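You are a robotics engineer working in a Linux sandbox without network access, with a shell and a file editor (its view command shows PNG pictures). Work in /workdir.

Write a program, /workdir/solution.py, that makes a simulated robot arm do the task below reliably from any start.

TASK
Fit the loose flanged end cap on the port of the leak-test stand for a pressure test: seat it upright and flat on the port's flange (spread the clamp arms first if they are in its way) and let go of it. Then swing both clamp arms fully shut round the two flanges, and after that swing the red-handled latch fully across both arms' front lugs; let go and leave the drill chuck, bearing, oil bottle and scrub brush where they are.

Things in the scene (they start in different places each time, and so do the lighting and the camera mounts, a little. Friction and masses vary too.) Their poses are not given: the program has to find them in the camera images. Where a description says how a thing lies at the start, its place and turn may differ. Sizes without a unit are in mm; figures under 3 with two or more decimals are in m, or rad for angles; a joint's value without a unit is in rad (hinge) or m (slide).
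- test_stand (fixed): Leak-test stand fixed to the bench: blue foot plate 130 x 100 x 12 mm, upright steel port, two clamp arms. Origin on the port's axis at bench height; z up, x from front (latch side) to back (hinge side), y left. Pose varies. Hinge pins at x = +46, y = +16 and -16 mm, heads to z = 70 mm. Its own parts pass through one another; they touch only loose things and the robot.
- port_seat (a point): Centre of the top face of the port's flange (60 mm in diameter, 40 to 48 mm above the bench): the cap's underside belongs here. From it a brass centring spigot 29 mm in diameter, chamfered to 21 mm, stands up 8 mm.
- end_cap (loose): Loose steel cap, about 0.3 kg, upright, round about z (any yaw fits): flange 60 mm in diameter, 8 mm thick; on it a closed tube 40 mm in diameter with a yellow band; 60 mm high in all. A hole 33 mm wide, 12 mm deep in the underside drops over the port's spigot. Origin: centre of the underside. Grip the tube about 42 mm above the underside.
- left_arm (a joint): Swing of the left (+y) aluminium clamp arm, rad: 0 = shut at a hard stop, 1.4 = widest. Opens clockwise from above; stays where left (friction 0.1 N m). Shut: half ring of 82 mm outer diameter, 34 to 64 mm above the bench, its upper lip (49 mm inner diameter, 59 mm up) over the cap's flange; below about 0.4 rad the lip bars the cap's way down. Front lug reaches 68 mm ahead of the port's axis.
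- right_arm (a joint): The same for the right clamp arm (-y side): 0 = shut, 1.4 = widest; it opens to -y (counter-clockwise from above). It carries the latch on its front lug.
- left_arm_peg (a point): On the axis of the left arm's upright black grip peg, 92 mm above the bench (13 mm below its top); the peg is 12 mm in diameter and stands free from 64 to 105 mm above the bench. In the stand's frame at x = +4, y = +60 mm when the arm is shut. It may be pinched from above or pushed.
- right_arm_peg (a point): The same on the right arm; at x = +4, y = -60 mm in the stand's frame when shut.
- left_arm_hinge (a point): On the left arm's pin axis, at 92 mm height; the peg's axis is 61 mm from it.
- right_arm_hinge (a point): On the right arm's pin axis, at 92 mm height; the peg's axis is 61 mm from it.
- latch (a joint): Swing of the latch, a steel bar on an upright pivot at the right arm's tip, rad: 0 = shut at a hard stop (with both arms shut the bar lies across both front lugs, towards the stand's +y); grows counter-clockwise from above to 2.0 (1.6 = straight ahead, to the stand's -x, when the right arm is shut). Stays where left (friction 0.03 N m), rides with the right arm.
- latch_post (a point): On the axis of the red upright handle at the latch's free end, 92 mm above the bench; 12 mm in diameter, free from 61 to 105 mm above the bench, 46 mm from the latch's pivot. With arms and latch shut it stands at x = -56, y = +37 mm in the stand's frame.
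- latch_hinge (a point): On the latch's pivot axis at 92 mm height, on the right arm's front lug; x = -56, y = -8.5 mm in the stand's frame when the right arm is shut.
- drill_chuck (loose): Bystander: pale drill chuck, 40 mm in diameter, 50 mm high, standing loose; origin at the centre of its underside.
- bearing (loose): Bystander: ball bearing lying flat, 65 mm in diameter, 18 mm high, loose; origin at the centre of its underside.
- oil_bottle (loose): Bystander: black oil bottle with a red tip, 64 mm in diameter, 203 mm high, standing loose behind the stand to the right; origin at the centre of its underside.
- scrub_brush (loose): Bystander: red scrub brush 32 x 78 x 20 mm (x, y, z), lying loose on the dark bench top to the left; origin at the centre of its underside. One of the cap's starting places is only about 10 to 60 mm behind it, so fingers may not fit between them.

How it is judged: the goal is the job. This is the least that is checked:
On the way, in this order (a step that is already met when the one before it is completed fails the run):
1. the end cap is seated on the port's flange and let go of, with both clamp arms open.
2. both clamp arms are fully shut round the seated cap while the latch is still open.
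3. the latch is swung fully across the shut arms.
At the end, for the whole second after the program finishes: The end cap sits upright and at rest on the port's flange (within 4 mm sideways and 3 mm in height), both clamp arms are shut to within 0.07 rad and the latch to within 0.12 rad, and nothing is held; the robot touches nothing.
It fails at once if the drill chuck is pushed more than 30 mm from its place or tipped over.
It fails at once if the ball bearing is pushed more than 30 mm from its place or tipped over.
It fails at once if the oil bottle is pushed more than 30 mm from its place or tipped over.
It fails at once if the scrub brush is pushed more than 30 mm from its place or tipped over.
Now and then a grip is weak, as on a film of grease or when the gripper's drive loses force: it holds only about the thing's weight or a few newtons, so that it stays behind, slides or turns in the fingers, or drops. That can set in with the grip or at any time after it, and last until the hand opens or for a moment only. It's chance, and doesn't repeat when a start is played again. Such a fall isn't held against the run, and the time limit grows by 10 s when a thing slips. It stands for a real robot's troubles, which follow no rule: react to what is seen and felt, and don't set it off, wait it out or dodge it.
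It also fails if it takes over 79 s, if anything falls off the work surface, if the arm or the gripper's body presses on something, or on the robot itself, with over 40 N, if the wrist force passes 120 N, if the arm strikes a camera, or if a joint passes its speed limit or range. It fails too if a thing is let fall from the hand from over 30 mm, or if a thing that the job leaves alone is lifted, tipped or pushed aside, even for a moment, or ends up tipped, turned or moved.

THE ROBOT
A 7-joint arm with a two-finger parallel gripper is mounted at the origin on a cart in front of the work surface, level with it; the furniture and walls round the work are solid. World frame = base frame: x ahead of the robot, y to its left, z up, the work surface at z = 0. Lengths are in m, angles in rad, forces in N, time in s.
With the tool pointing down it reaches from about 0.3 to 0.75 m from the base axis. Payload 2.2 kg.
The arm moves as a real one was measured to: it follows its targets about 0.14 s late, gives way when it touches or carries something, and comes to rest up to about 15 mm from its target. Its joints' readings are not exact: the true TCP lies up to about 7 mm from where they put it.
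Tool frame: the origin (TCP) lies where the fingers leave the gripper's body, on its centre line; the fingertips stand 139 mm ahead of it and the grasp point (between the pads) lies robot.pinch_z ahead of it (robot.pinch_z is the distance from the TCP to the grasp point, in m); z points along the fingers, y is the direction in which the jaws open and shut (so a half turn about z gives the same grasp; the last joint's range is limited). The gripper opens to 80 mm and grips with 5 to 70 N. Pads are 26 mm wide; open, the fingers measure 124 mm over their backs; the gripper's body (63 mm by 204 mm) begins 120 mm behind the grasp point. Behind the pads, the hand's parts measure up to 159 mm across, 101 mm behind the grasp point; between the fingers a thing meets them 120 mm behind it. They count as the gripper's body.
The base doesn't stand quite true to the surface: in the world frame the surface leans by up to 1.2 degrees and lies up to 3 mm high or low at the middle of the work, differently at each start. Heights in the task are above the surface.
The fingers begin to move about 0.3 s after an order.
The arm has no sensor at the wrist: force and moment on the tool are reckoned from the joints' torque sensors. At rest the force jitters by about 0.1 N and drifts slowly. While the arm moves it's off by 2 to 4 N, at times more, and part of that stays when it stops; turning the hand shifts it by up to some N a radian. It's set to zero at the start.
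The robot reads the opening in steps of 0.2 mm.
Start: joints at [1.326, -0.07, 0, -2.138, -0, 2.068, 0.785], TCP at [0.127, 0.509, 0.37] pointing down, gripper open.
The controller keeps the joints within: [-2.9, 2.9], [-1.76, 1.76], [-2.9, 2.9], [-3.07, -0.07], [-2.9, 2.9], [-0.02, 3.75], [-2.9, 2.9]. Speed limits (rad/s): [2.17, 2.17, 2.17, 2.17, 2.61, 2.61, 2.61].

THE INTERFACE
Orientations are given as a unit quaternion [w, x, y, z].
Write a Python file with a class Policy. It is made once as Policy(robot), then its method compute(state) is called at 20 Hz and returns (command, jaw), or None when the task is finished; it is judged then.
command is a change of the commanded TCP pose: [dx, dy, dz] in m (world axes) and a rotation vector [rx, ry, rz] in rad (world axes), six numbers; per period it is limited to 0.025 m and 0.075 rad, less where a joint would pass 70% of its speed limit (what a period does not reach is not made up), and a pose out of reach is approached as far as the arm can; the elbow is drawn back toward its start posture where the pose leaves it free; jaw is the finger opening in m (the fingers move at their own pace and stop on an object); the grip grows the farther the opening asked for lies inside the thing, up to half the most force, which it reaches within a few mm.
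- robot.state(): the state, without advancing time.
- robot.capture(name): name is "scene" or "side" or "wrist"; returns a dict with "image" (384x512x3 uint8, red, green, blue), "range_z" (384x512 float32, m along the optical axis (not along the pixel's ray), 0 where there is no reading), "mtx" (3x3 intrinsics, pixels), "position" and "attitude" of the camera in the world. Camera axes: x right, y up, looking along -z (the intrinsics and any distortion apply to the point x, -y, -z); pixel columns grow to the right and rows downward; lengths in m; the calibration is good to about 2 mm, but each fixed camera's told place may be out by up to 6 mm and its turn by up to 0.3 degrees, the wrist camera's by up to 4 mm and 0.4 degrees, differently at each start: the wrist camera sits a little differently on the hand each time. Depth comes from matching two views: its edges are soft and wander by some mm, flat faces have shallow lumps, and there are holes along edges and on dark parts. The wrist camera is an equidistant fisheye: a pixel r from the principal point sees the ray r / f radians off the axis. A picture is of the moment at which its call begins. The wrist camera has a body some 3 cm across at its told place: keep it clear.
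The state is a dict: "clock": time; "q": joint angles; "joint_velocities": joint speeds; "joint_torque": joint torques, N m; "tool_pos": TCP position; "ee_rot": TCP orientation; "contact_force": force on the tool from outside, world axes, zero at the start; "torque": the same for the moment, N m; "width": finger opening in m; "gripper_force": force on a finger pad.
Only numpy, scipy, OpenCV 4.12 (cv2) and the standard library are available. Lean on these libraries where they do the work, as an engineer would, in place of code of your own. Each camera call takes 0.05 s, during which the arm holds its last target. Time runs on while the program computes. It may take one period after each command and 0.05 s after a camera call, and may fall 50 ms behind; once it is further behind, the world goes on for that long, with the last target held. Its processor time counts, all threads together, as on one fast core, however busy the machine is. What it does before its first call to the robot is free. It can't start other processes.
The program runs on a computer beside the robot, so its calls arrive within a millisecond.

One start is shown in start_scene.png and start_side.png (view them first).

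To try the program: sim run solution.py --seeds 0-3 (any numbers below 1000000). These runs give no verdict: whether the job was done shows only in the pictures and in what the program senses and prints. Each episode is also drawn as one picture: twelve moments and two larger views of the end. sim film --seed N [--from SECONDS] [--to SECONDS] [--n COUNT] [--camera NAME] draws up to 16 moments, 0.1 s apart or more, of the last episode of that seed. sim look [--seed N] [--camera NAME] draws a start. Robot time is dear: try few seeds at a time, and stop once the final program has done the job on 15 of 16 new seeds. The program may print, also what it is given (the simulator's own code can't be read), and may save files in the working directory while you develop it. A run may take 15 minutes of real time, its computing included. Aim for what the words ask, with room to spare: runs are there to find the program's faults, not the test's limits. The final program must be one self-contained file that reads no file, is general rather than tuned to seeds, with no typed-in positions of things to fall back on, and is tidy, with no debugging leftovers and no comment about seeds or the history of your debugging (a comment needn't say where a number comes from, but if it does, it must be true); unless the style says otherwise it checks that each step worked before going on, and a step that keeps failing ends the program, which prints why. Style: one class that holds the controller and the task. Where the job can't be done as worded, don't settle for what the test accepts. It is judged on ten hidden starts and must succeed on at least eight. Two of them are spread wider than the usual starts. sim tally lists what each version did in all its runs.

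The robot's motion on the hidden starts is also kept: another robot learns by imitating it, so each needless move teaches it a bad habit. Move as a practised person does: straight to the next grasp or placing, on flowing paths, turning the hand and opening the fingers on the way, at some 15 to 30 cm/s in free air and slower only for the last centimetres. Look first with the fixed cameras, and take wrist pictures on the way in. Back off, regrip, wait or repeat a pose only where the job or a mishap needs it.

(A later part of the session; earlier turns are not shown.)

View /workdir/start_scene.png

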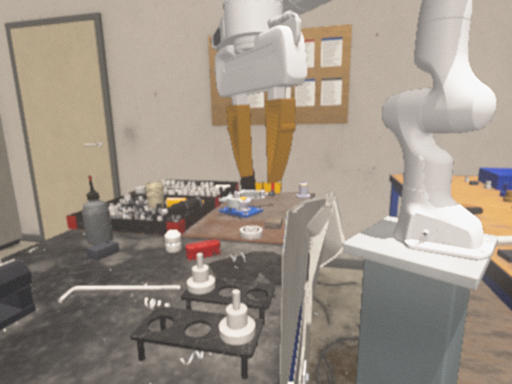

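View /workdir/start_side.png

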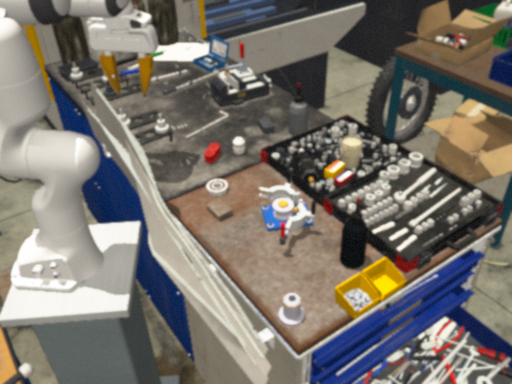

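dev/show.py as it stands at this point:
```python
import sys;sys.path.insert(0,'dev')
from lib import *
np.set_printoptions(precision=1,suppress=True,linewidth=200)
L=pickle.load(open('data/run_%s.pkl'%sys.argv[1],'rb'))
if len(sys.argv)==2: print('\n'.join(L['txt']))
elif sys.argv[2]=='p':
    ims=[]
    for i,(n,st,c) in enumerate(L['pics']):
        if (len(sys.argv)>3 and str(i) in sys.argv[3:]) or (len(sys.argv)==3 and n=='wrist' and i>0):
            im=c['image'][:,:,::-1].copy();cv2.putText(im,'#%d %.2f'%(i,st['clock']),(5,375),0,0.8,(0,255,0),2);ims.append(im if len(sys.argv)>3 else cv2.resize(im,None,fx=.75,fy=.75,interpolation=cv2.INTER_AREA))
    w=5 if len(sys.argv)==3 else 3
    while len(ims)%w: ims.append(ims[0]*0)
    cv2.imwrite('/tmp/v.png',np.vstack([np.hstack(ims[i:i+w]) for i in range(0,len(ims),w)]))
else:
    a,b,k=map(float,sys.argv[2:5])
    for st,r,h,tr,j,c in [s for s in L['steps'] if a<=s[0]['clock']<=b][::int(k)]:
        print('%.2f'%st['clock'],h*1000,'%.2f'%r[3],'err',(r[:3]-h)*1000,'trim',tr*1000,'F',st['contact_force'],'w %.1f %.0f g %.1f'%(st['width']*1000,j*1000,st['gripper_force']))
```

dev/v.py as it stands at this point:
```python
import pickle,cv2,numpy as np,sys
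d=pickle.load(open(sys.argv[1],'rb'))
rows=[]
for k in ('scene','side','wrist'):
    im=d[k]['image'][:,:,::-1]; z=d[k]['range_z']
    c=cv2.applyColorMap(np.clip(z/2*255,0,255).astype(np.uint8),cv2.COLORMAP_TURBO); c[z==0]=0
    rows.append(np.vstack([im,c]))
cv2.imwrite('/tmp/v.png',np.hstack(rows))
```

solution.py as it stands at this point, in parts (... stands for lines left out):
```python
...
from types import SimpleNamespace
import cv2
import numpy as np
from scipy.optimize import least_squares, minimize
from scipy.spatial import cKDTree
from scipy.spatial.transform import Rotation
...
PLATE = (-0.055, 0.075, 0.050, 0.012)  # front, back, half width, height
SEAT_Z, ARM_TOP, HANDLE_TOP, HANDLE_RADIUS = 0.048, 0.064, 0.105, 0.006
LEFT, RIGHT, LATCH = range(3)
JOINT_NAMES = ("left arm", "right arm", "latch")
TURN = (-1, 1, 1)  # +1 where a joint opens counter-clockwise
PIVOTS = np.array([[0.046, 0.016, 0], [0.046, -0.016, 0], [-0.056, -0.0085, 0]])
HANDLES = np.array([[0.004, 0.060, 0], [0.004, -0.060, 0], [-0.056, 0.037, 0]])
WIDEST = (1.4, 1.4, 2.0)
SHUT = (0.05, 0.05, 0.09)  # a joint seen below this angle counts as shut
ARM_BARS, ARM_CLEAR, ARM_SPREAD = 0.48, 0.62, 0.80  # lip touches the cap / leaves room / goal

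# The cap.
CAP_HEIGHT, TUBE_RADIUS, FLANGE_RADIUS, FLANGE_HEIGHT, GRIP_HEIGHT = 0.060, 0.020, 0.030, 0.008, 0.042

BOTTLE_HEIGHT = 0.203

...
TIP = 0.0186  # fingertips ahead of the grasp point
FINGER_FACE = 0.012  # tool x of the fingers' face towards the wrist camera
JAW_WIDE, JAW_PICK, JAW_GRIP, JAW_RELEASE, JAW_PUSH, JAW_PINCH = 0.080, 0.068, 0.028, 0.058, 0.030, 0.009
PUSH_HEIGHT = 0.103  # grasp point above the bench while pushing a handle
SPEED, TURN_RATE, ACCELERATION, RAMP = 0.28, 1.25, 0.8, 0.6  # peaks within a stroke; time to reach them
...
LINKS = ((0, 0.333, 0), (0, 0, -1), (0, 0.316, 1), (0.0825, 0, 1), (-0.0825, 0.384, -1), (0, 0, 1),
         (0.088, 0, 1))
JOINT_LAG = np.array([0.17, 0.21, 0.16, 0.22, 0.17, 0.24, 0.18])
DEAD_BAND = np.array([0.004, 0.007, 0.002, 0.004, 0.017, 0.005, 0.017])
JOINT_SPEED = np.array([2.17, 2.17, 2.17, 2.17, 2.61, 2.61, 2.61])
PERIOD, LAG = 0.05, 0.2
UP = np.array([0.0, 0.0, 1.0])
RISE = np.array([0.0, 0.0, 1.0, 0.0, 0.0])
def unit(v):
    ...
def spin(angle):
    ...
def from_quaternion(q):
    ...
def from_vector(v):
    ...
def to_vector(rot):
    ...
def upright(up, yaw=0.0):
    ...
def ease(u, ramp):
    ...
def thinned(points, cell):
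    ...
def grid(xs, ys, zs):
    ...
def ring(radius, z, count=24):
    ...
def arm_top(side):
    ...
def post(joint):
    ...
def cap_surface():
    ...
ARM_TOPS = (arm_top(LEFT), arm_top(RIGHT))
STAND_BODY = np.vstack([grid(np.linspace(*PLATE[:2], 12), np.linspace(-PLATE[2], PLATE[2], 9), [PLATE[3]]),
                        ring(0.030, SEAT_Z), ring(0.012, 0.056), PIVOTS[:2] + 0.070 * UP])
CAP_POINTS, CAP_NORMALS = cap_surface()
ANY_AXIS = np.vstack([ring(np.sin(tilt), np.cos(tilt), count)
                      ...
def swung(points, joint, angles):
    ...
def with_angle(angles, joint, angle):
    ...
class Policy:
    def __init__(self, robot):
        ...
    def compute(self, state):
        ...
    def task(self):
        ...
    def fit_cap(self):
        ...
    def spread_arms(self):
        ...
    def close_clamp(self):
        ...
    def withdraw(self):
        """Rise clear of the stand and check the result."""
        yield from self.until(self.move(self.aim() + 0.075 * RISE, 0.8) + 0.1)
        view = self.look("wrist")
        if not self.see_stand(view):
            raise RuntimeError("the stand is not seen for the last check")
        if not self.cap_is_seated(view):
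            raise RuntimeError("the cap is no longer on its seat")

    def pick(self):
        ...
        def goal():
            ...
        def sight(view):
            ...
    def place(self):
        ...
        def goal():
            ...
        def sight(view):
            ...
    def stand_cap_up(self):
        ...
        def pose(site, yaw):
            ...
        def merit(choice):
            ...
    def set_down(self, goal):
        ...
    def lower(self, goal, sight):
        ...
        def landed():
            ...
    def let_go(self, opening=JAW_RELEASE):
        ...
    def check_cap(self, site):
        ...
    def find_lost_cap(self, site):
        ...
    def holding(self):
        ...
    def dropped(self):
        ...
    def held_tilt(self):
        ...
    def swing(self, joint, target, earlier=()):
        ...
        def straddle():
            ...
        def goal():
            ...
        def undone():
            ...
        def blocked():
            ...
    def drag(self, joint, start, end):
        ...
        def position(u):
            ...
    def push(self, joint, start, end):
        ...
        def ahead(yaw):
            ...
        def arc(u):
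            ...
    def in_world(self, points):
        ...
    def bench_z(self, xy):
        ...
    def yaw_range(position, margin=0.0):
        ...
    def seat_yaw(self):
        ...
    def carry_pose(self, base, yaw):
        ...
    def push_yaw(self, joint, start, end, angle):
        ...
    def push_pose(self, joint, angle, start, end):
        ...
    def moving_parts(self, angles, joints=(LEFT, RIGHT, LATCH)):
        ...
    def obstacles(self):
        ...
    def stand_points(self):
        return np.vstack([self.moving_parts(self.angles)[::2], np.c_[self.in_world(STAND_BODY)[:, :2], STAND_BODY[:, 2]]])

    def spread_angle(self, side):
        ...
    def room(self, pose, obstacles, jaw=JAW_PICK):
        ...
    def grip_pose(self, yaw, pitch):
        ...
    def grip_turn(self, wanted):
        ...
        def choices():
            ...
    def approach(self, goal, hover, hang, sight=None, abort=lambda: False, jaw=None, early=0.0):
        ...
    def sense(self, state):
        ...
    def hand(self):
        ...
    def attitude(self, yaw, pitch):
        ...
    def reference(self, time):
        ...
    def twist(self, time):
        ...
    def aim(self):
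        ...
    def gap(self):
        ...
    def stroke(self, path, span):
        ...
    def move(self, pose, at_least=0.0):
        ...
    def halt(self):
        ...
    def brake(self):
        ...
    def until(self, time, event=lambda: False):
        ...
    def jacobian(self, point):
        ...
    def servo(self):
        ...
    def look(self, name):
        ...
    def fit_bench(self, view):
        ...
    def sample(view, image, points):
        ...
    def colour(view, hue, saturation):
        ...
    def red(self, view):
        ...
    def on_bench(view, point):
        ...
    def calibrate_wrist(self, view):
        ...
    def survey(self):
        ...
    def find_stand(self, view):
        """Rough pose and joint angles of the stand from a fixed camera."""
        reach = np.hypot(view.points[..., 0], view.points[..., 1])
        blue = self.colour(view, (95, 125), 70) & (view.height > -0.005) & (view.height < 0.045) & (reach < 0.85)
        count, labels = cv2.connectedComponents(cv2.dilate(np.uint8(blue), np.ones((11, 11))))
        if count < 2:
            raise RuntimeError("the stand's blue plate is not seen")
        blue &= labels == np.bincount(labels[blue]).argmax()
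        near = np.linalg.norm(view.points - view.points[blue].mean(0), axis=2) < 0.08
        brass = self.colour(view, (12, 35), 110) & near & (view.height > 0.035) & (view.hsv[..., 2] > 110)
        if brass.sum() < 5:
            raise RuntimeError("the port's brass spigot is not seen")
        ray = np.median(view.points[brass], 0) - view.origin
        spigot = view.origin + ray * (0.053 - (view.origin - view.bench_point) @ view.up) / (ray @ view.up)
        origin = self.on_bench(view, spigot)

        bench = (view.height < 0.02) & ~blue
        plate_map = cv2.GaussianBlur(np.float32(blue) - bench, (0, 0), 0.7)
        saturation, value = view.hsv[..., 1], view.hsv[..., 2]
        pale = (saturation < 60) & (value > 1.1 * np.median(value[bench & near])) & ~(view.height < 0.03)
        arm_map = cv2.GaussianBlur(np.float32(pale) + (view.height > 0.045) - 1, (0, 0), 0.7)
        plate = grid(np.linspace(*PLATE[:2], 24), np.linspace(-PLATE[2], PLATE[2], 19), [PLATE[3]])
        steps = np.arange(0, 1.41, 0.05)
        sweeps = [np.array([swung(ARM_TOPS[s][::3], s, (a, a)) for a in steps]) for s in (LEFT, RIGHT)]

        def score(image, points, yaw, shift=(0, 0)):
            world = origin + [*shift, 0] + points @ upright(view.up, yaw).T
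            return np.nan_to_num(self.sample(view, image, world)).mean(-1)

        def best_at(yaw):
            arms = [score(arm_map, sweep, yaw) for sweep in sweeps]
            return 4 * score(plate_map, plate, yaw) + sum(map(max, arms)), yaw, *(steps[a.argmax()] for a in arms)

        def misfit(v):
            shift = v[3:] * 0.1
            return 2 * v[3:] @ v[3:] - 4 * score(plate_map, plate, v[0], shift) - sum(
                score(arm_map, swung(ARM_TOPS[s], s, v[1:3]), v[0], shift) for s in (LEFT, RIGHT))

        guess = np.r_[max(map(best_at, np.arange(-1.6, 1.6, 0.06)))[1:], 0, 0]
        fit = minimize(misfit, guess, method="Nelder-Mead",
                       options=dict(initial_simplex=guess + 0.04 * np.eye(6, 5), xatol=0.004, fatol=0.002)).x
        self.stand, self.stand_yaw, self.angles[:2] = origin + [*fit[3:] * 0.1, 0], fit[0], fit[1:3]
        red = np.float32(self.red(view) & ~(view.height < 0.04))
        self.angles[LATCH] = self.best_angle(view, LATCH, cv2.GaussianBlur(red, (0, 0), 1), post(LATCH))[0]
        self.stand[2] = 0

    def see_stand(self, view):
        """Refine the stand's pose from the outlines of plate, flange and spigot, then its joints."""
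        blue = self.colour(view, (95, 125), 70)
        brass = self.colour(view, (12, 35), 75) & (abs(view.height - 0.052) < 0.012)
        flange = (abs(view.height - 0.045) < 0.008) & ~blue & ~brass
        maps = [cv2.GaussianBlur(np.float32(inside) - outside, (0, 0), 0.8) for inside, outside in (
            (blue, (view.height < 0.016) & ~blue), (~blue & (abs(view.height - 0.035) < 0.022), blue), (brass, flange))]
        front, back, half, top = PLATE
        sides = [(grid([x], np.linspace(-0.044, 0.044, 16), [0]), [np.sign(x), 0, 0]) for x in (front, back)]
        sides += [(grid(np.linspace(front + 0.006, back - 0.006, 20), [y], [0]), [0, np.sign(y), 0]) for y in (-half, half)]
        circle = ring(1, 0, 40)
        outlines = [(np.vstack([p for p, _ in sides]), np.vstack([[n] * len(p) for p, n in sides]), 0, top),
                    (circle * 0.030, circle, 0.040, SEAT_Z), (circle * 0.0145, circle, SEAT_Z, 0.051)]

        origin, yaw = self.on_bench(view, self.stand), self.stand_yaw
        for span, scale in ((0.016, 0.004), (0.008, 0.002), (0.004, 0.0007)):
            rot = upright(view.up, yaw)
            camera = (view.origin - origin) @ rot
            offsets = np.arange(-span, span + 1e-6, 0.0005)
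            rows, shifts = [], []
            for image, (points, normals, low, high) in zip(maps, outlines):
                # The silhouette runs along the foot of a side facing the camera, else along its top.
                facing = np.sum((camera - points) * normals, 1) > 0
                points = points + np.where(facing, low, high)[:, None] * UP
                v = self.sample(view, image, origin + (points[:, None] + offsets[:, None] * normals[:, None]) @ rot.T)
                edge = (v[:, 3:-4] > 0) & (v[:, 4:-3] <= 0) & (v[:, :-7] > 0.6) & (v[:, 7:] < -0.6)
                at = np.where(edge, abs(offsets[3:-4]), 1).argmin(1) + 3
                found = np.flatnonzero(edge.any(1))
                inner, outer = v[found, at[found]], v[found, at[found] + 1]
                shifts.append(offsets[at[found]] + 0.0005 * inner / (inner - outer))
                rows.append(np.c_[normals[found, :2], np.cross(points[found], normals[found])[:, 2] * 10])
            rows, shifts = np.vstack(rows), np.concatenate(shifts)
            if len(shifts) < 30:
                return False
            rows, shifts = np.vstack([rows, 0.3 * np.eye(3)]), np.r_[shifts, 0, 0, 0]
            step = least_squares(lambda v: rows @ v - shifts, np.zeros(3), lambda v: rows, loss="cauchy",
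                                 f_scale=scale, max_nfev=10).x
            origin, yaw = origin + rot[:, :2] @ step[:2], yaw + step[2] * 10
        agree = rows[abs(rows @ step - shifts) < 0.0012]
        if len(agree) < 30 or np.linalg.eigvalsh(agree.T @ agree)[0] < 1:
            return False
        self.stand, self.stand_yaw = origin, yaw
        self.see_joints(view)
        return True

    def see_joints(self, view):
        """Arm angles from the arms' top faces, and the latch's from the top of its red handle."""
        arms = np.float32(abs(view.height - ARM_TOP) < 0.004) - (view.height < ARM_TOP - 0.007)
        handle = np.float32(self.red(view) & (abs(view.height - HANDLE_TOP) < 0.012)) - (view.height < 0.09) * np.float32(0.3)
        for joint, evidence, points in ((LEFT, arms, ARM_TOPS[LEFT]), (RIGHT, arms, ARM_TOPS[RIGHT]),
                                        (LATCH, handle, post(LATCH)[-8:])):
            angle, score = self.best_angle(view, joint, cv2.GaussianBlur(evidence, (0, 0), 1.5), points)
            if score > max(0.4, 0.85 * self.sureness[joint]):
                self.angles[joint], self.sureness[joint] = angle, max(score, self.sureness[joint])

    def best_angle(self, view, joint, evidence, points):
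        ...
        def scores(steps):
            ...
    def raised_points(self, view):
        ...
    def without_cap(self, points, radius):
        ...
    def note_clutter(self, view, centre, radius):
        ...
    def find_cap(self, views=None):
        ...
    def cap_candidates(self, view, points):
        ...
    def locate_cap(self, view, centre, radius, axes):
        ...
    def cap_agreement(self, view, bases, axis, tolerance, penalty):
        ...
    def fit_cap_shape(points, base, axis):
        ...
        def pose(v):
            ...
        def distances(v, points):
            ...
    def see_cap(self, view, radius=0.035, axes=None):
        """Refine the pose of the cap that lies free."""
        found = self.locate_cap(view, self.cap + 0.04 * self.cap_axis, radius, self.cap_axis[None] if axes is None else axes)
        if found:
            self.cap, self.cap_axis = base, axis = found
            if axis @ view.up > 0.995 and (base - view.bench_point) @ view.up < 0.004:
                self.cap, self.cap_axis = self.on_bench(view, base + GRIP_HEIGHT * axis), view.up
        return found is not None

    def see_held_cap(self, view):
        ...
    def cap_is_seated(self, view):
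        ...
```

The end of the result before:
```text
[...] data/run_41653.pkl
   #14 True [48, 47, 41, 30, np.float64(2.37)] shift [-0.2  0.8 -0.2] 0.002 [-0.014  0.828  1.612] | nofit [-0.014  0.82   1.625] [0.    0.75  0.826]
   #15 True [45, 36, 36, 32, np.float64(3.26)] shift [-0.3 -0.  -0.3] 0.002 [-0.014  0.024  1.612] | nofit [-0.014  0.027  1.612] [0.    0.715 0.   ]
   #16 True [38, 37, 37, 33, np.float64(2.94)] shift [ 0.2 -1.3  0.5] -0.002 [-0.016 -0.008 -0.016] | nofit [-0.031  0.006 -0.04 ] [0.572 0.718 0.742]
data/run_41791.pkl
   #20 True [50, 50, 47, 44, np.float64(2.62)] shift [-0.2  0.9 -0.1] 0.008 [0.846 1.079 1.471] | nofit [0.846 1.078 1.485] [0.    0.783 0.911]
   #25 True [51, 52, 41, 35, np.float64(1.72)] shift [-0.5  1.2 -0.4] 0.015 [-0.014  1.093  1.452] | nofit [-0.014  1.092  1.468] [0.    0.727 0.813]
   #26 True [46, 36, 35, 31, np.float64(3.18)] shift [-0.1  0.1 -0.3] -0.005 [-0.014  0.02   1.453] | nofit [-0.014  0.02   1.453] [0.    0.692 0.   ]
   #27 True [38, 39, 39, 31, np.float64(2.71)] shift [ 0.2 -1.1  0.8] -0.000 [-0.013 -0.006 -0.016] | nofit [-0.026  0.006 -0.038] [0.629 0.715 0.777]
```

```bash
cd /workdir && python3 - <<'E'
import numpy as np, solution as S
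for a in np.arange(0.35,0.7,0.03):
    p=S.swung(S.ARM_TOPS[0],0,[a,0,0]); print('%.2f %.1f'%(a,1000*np.hypot(p[:,0],p[:,1]).min()))
E
for f in data/run_*; do id=${f#data/run_}; id=${id%.pkl}; python3 dev/show.py $id | grep -m1 find_stand; done; python3 -m pyflakes solution.py; awk 'length>120{print FILENAME": "FNR": "length}' solution.py
```

```text
0.35 28.8
0.38 29.3
0.41 29.8
0.44 30.4
0.47 30.9
0.50 31.5
0.53 32.1
0.56 32.8
0.59 33.4
0.62 34.0
0.65 34.7
0.68 35.4
 0.15      find_stand #2 None [0.4873 0.1023 0.    ] 0.064 [0.3747 0.8964 1.412 ]
 0.15      find_stand #2 None [0.5202 0.0659 0.    ] -0.158 [0.5364 1.0327 1.0092]
 0.15      find_stand #2 None [0.5546 0.0576 0.    ] -0.346 [0.4291 1.1092 1.1681]
 0.15      find_stand #2 None [0.5414 0.0985 0.    ] -0.072 [0.4963 0.8961 1.3103]
 0.15      find_stand #2 None [0.5123 0.1254 0.    ] -0.327 [0.4831 0.9694 1.4752]
 0.15      find_stand #2 None [0.5292 0.0959 0.    ] -0.039 [1.141  0.9185 1.4794]
 0.15      find_stand #2 None [0.5454 0.0575 0.    ] -0.28 [0.7906 0.8502 1.6736]
 0.15      find_stand #2 None [0.5055 0.1792 0.    ] -0.347 [0.7029 1.0653 1.3136]
 0.15      find_stand #2 None [ 0.5329 -0.023   0.    ] 0.267 [0.8038 0.9333 1.5639]
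 0.15      find_stand #2 None [0.5729 0.0434 0.    ] -0.271 [0.7044 0.8641 1.5016]
 0.15      find_stand #2 None [0.5024 0.0374 0.    ] -0.103 [0.3644 0.8575 1.3071]
 0.15      find_stand #2 None [0.5293 0.07   0.    ] -0.358 [0.7338 0.8888 1.5529]
 0.15      find_stand #2 None [0.4815 0.0566 0.    ] 0.202 [0.8946 1.0745 1.5815]
 0.15      find_stand #2 None [0.47   0.1108 0.    ] 0.264 [1.0431 0.8218 1.4105]
 0.15      find_stand #2 None [ 0.5055 -0.021   0.    ] -0.091 [0.8335 0.7757 1.6739]
 0.15      find_stand #2 None [0.5606 0.0136 0.    ] -0.145 [0.3938 1.0589 1.4348]
solution.py: 536: 122
solution.py: 865: 124
solution.py: 904: 126
solution.py: 1056: 125
```

```bash
cd /workdir && python3 - <<'E'
s=open('solution.py').read()
def rep(a,b):
    global s
    assert s.count(a)==1,a
    s=s.replace(a,b)
rep("ARM_BARS, ARM_CLEAR, ARM_SPREAD = 0.48, 0.62, 0.80","ARM_BARS, ARM_CLEAR, ARM_SPREAD = 0.45, 0.58, 0.80")
rep("""        if not self.see_stand(view):
            raise RuntimeError("the stand is not seen for the last check")
""","""        if not self.see_stand(view):
            self.see_joints(view)  # the shut clamp hides much of the plate, but the stand is fixed
""")
rep("if len(shifts) < 30:","if len(shifts) < 24:")
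rep("if len(agree) < 30 or","if len(agree) < 24 or")
rep("""        return np.vstack([self.moving_parts(self.angles)[::2], np.c_[self.in_world(STAND_BODY)[:, :2], STAND_BODY[:, 2]]])
""","""        body = np.c_[self.in_world(STAND_BODY)[:, :2], STAND_BODY[:, 2]]
        return np.vstack([self.moving_parts(self.angles)[::2], body])
""")
rep("""        sides += [(grid(np.linspace(front + 0.006, back - 0.006, 20), [y], [0]), [0, np.sign(y), 0]) for y in (-half, half)]
""","""        sides += [(grid(np.linspace(front + 0.006, back - 0.006, 20), [y], [0]), [0, np.sign(y), 0])
                  for y in (-half, half)]
""")
rep("""        handle = np.float32(self.red(view) & (abs(view.height - HANDLE_TOP) < 0.012)) - (view.height < 0.09) * np.float32(0.3)
""","""        red_top = self.red(view) & (abs(view.height - HANDLE_TOP) < 0.012)
        handle = np.float32(red_top) - 0.3 * np.float32(view.height < 0.09)
""")
rep("""        found = self.locate_cap(view, self.cap + 0.04 * self.cap_axis, radius, self.cap_axis[None] if axes is None else axes)
""","""        axes = self.cap_axis[None] if axes is None else axes
        found = self.locate_cap(view, self.cap + 0.04 * self.cap_axis, radius, axes)
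""")
rep("""        self.stand[2] = 0
""","""        self.stand[2] = 0
""")
open('solution.py','w').write(s)
E
python3 - <<'E'
import ast,re
s=open('/workdir/solution.py').read();t=ast.parse(s)
names=set()
for n in ast.walk(t):
    if isinstance(n,ast.FunctionDef): names.add(n.name)
    if isinstance(n,ast.Name) and isinstance(n.ctx,ast.Store): names.add(n.id)
    if isinstance(n,ast.Attribute) and isinstance(n.ctx,ast.Store): names.add(n.attr)
print([n for n in names if len(re.findall(r'\b'+n+r'\b',s))<2])
E
cp solution.py dev/v8.py; sim run solution.py --seeds 100-103
```

```text
['__init__', 'compute']
seed 100: ran (19.63 s, 0.28 s of it while the program computed)
  peaks (forces smoothed over 0.04 s; joint_speed as a share of its limit): {'wrist_N': 8.34, 'joint_speed': 0.46}
  printed:
    The cap is seated, both arms are shut and the latch is across.
seed 101: ran (20.04 s, 0.29 s of it while the program computed)
  peaks (forces smoothed over 0.04 s; joint_speed as a share of its limit): {'wrist_N': 8.67, 'joint_speed': 0.51}
  printed:
    The cap is seated, both arms are shut and the latch is across.
seed 102: ran (19.97 s, 0.28 s of it while the program computed)
  peaks (forces smoothed over 0.04 s; joint_speed as a share of its limit): {'wrist_N': 8.19, 'joint_speed': 0.5}
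  printed:
    The cap is seated, both arms are shut and the latch is across.
seed 103: ran (18.67 s, 0.27 s of it while the program computed)
  peaks (forces smoothed over 0.04 s; joint_speed as a share of its limit): {'wrist_N': 8.61, 'joint_speed': 0.49}
  printed:
    The cap is seated, both arms are shut and the latch is across.
seed 100 drawn, picture: /workdir/pics/film_46_100.png
seed 101 drawn, picture: /workdir/pics/film_46_101.png
seed 102 drawn, picture: /workdir/pics/film_46_102.png
seed 103 drawn, picture: /workdir/pics/film_46_103.png
4 run
```

View /workdir/pics/film_46_100.png

View /workdir/pics/film_46_103.png

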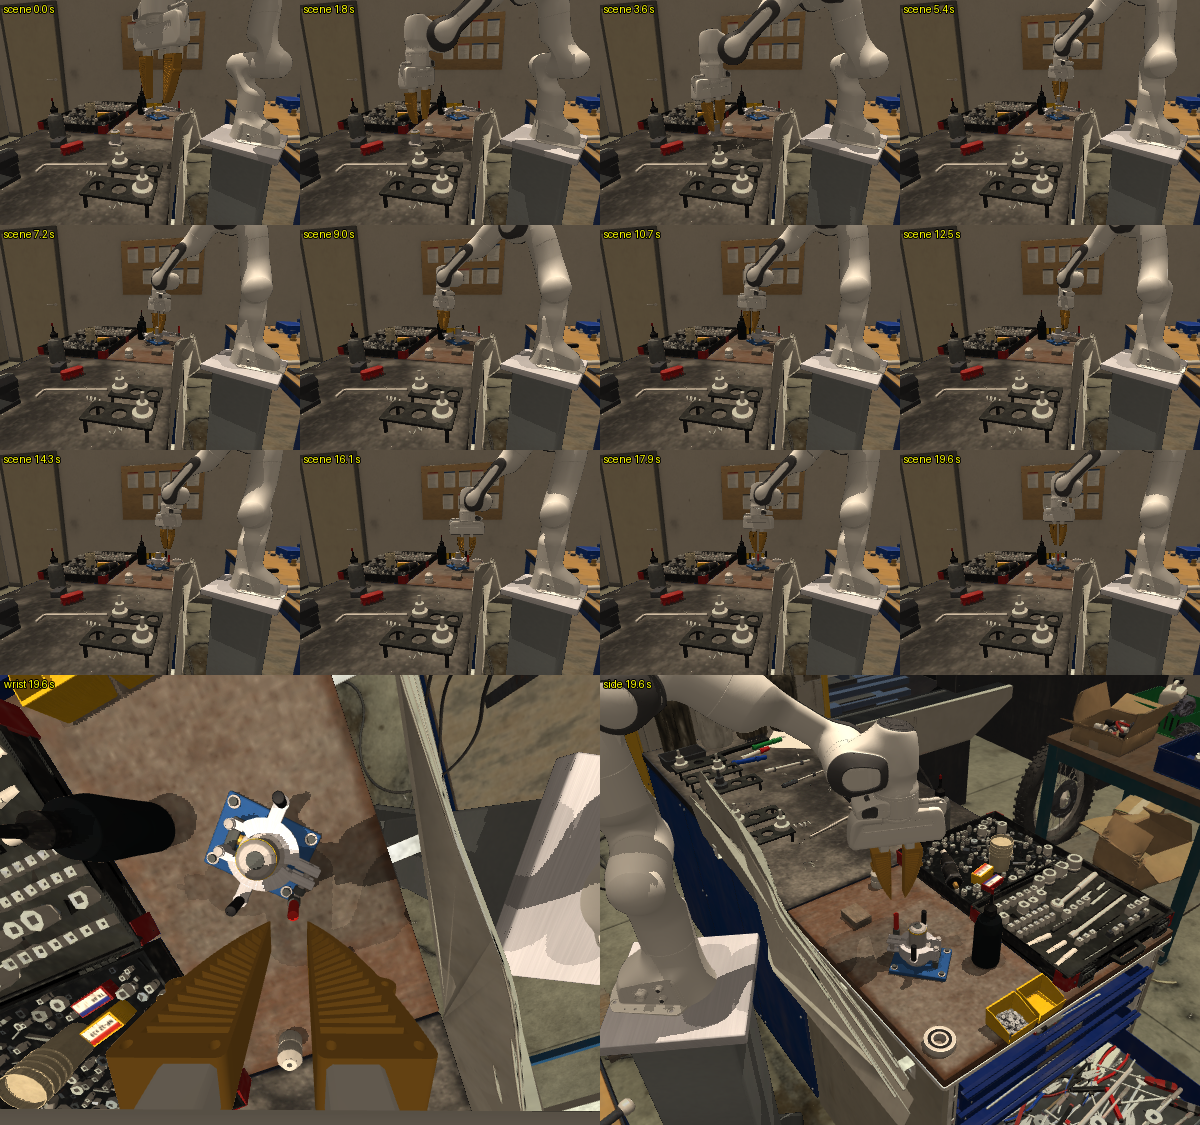

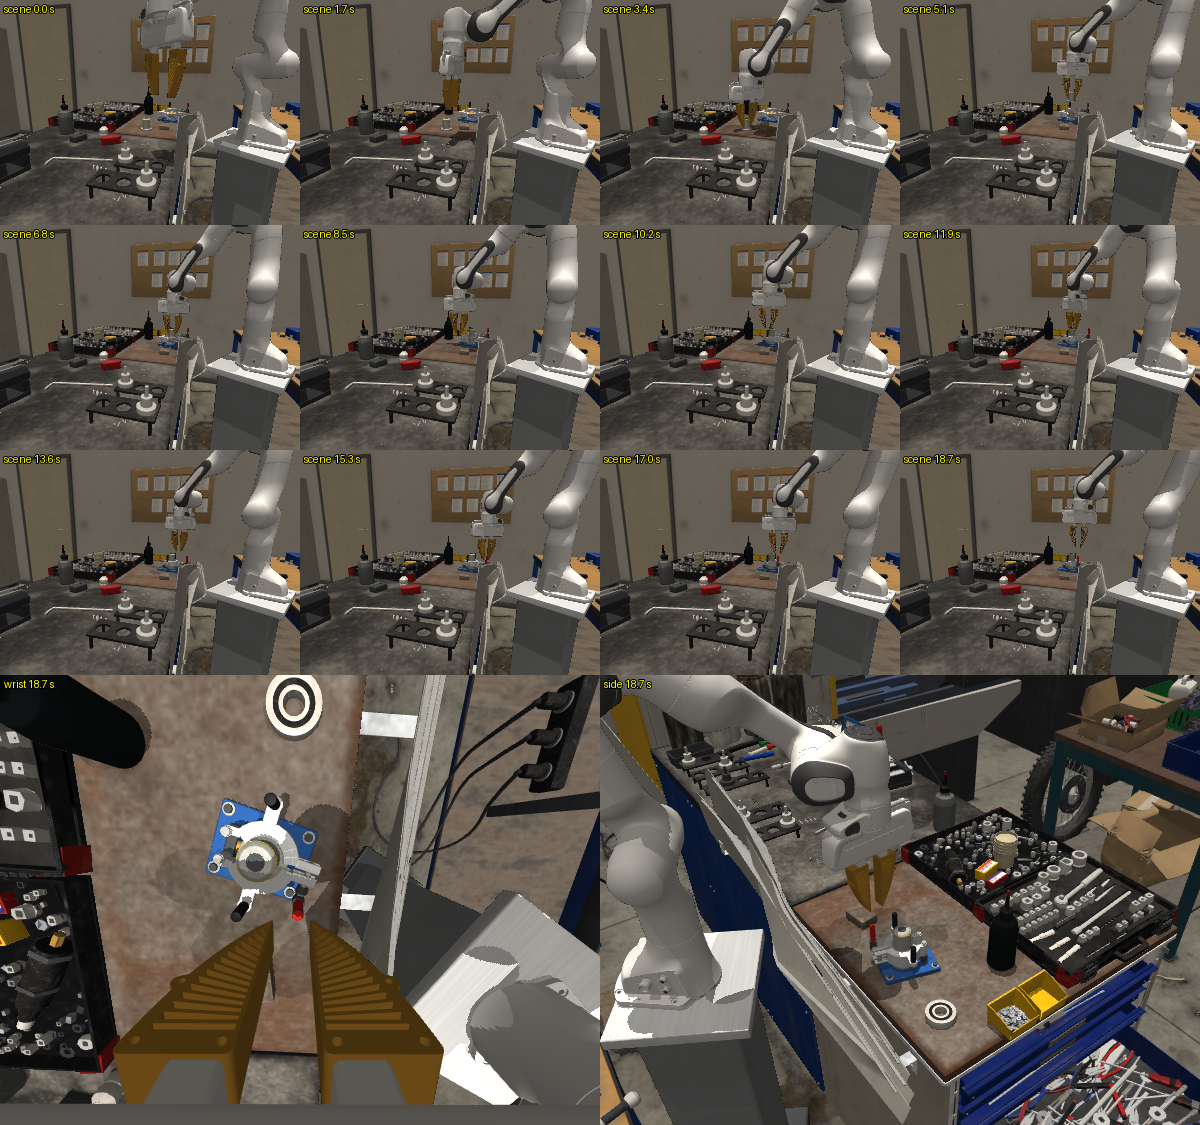

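```bash
cd /workdir && sim run solution.py --seeds 104-109 | grep -v drawn
```

```text
seed 104: ran (18.3 s, 0.3 s of it while the program computed)
  peaks (forces smoothed over 0.04 s; joint_speed as a share of its limit): {'wrist_N': 9.12, 'joint_speed': 0.42}
  printed:
    The cap is seated, both arms are shut and the latch is across.
seed 105: ran (20.04 s, 0.34 s of it while the program computed)
  peaks (forces smoothed over 0.04 s; joint_speed as a share of its limit): {'wrist_N': 7.05, 'joint_speed': 0.48}
  printed:
    The cap is seated, both arms are shut and the latch is across.
seed 106: ran (19.27 s, 0.33 s of it while the program computed)
  peaks (forces smoothed over 0.04 s; joint_speed as a share of its limit): {'wrist_N': 8.02, 'joint_speed': 0.46}
  printed:
    The cap is seated, both arms are shut and the latch is across.
seed 107: ran (18.49 s, 0.29 s of it while the program computed)
  peaks (forces smoothed over 0.04 s; joint_speed as a share of its limit): {'wrist_N': 9.8, 'joint_speed': 0.49}
  printed:
    The cap is seated, both arms are shut and the latch is across.
seed 108: ran (21.76 s, 0.26 s of it while the program computed)
  peaks (forces smoothed over 0.04 s; joint_speed as a share of its limit): {'wrist_N': 8.18, 'joint_speed': 0.45}
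  printed:
    The cap is seated, both arms are shut and the latch is across.
seed 109: ran (18.1 s, 0.3 s of it while the program computed)
  peaks (forces smoothed over 0.04 s; joint_speed as a share of its limit): {'wrist_N': 7.87, 'joint_speed': 0.43}
  printed:
    The cap is seated, both arms are shut and the latch is across.
6 run
```

```bash
cd /workdir && sim run solution.py --seeds 110-115 | grep -v drawn; sim tally | tail -30; ls pics | grep -E '_1[01][0-9]\.png'
```

```text
seed 110: ran (22.13 s, 0.28 s of it while the program computed)
  peaks (forces smoothed over 0.04 s; joint_speed as a share of its limit): {'wrist_N': 9.21, 'joint_speed': 0.44}
  printed:
    The cap is seated, both arms are shut and the latch is across.
seed 111: ran (20.04 s, 0.29 s of it while the program computed)
  peaks (forces smoothed over 0.04 s; joint_speed as a share of its limit): {'wrist_N': 9.26, 'joint_speed': 0.53}
  printed:
    The cap is seated, both arms are shut and the latch is across.
seed 112: ran (23.38 s, 0.28 s of it while the program computed)
  peaks (forces smoothed over 0.04 s; joint_speed as a share of its limit): {'wrist_N': 7.38, 'joint_speed': 0.45}
  printed:
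    The cap is seated, both arms are shut and the latch is across.
seed 113: ran (20.33 s, 0.28 s of it while the program computed)
  peaks (forces smoothed over 0.04 s; joint_speed as a share of its limit): {'wrist_N': 6.95, 'joint_speed': 0.63}
  printed:
    The cap is seated, both arms are shut and the latch is across.
seed 114: ran (18.82 s, 0.28 s of it while the program computed)
  peaks (forces smoothed over 0.04 s; joint_speed as a share of its limit): {'wrist_N': 8.88, 'joint_speed': 0.49}
  printed:
    The cap is seated, both arms are shut and the latch is across.
seed 115: ran (22.22 s, 0.28 s of it while the program computed)
  peaks (forces smoothed over 0.04 s; joint_speed as a share of its limit): {'wrist_N': 8.03, 'joint_speed': 0.49}
  printed:
    The cap is seated, both arms are shut and the latch is across.
6 run
version 1, dev/cap.py: 2 runs, on seeds 0-1; peak wrist force 0 N, highest fall 0 mm, largest shift of a thing to be left alone 0 mm
version 2, dev/explore.py: 4 runs, on seeds 0-3; peak wrist force 2 N, highest fall 0 mm, largest shift of a thing to be left alone 0 mm
version 3, dev/explore2.py: 12 runs, on seeds 4-15; peak wrist force 2 N, highest fall 0 mm, largest shift of a thing to be left alone 0 mm
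version 4, dev/traced.py: 2 runs, on seeds 2-3; peak wrist force 8 N, highest fall 0 mm, largest shift of a thing to be left alone 0 mm
version 5, dev/traced.py: 6 runs, on seeds 4-9; peak wrist force 11 N, highest fall 0 mm, largest shift of a thing to be left alone 0 mm
version 6, dev/traced.py: 8 runs, on seeds 10-17; peak wrist force 9 N, highest fall 0 mm, largest shift of a thing to be left alone 0 mm
version 7, dev/traced.py: 6 runs, on seeds 10-15; peak wrist force 11 N, highest fall 54 mm, largest shift of a thing to be left alone 0 mm
version 8, dev/traced.py: 2 runs, on seeds 7,17; peak wrist force 9 N, highest fall 0 mm, largest shift of a thing to be left alone 0 mm
version 9, solution.py as it stands: 16 runs, on seeds 100-115; peak wrist force 10 N, highest fall 0 mm, largest shift of a thing to be left alone 0 mm
film_46_100.png
film_46_101.png
film_46_102.png
film_46_103.png
film_52_104.png
film_52_105.png
film_52_106.png
film_52_107.png
film_52_108.png
film_52_109.png
film_58_110.png
film_58_111.png
film_58_112.png
film_58_113.png
film_58_114.png
film_58_115.png
```

```bash
cd /workdir && python3 - <<'E'
import cv2,glob,numpy as np
ims=[]
for f in sorted(glob.glob('pics/film_*_1[01][0-9].png'),key=lambda f:f[-7:]):
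    im=cv2.imread(f)[675+85:675+275,165:355]
    im=cv2.resize(im,None,fx=1.9,fy=1.9,interpolation=cv2.INTER_CUBIC);cv2.putText(im,f[-7:-4],(5,25),0,0.8,(0,255,0),2);ims.append(im)
cv2.imwrite('/tmp/v.png',np.vstack([np.hstack(ims[i:i+4]) for i in range(0,16,4)]))
E
cmp solution.py dev/v8.py && echo unchanged; grep -n -i -E "seed|debug|open\(|print\(" solution.py
```

View /tmp/v.png

```text
unchanged
173:            print(f"Stopped: {reason}")
183:        print("The cap is seated, both arms are shut and the latch is across.")
```

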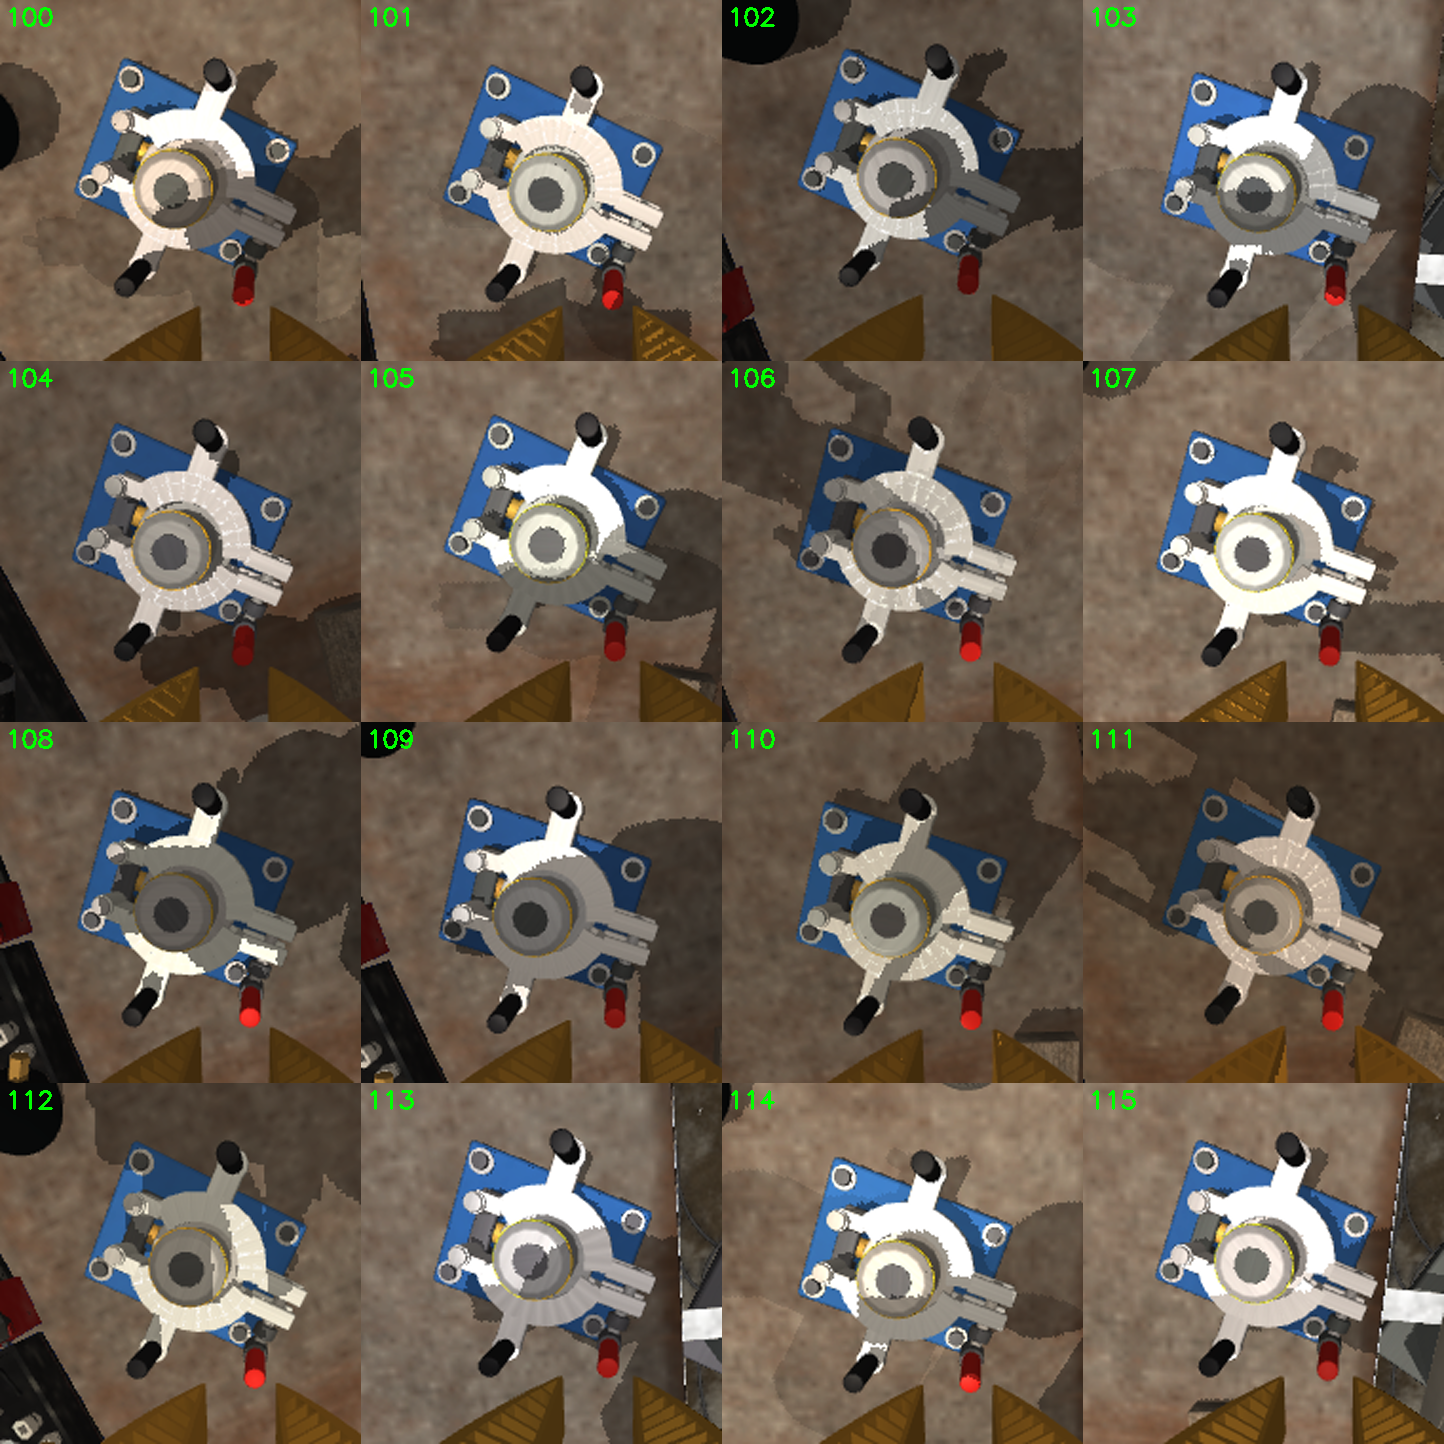

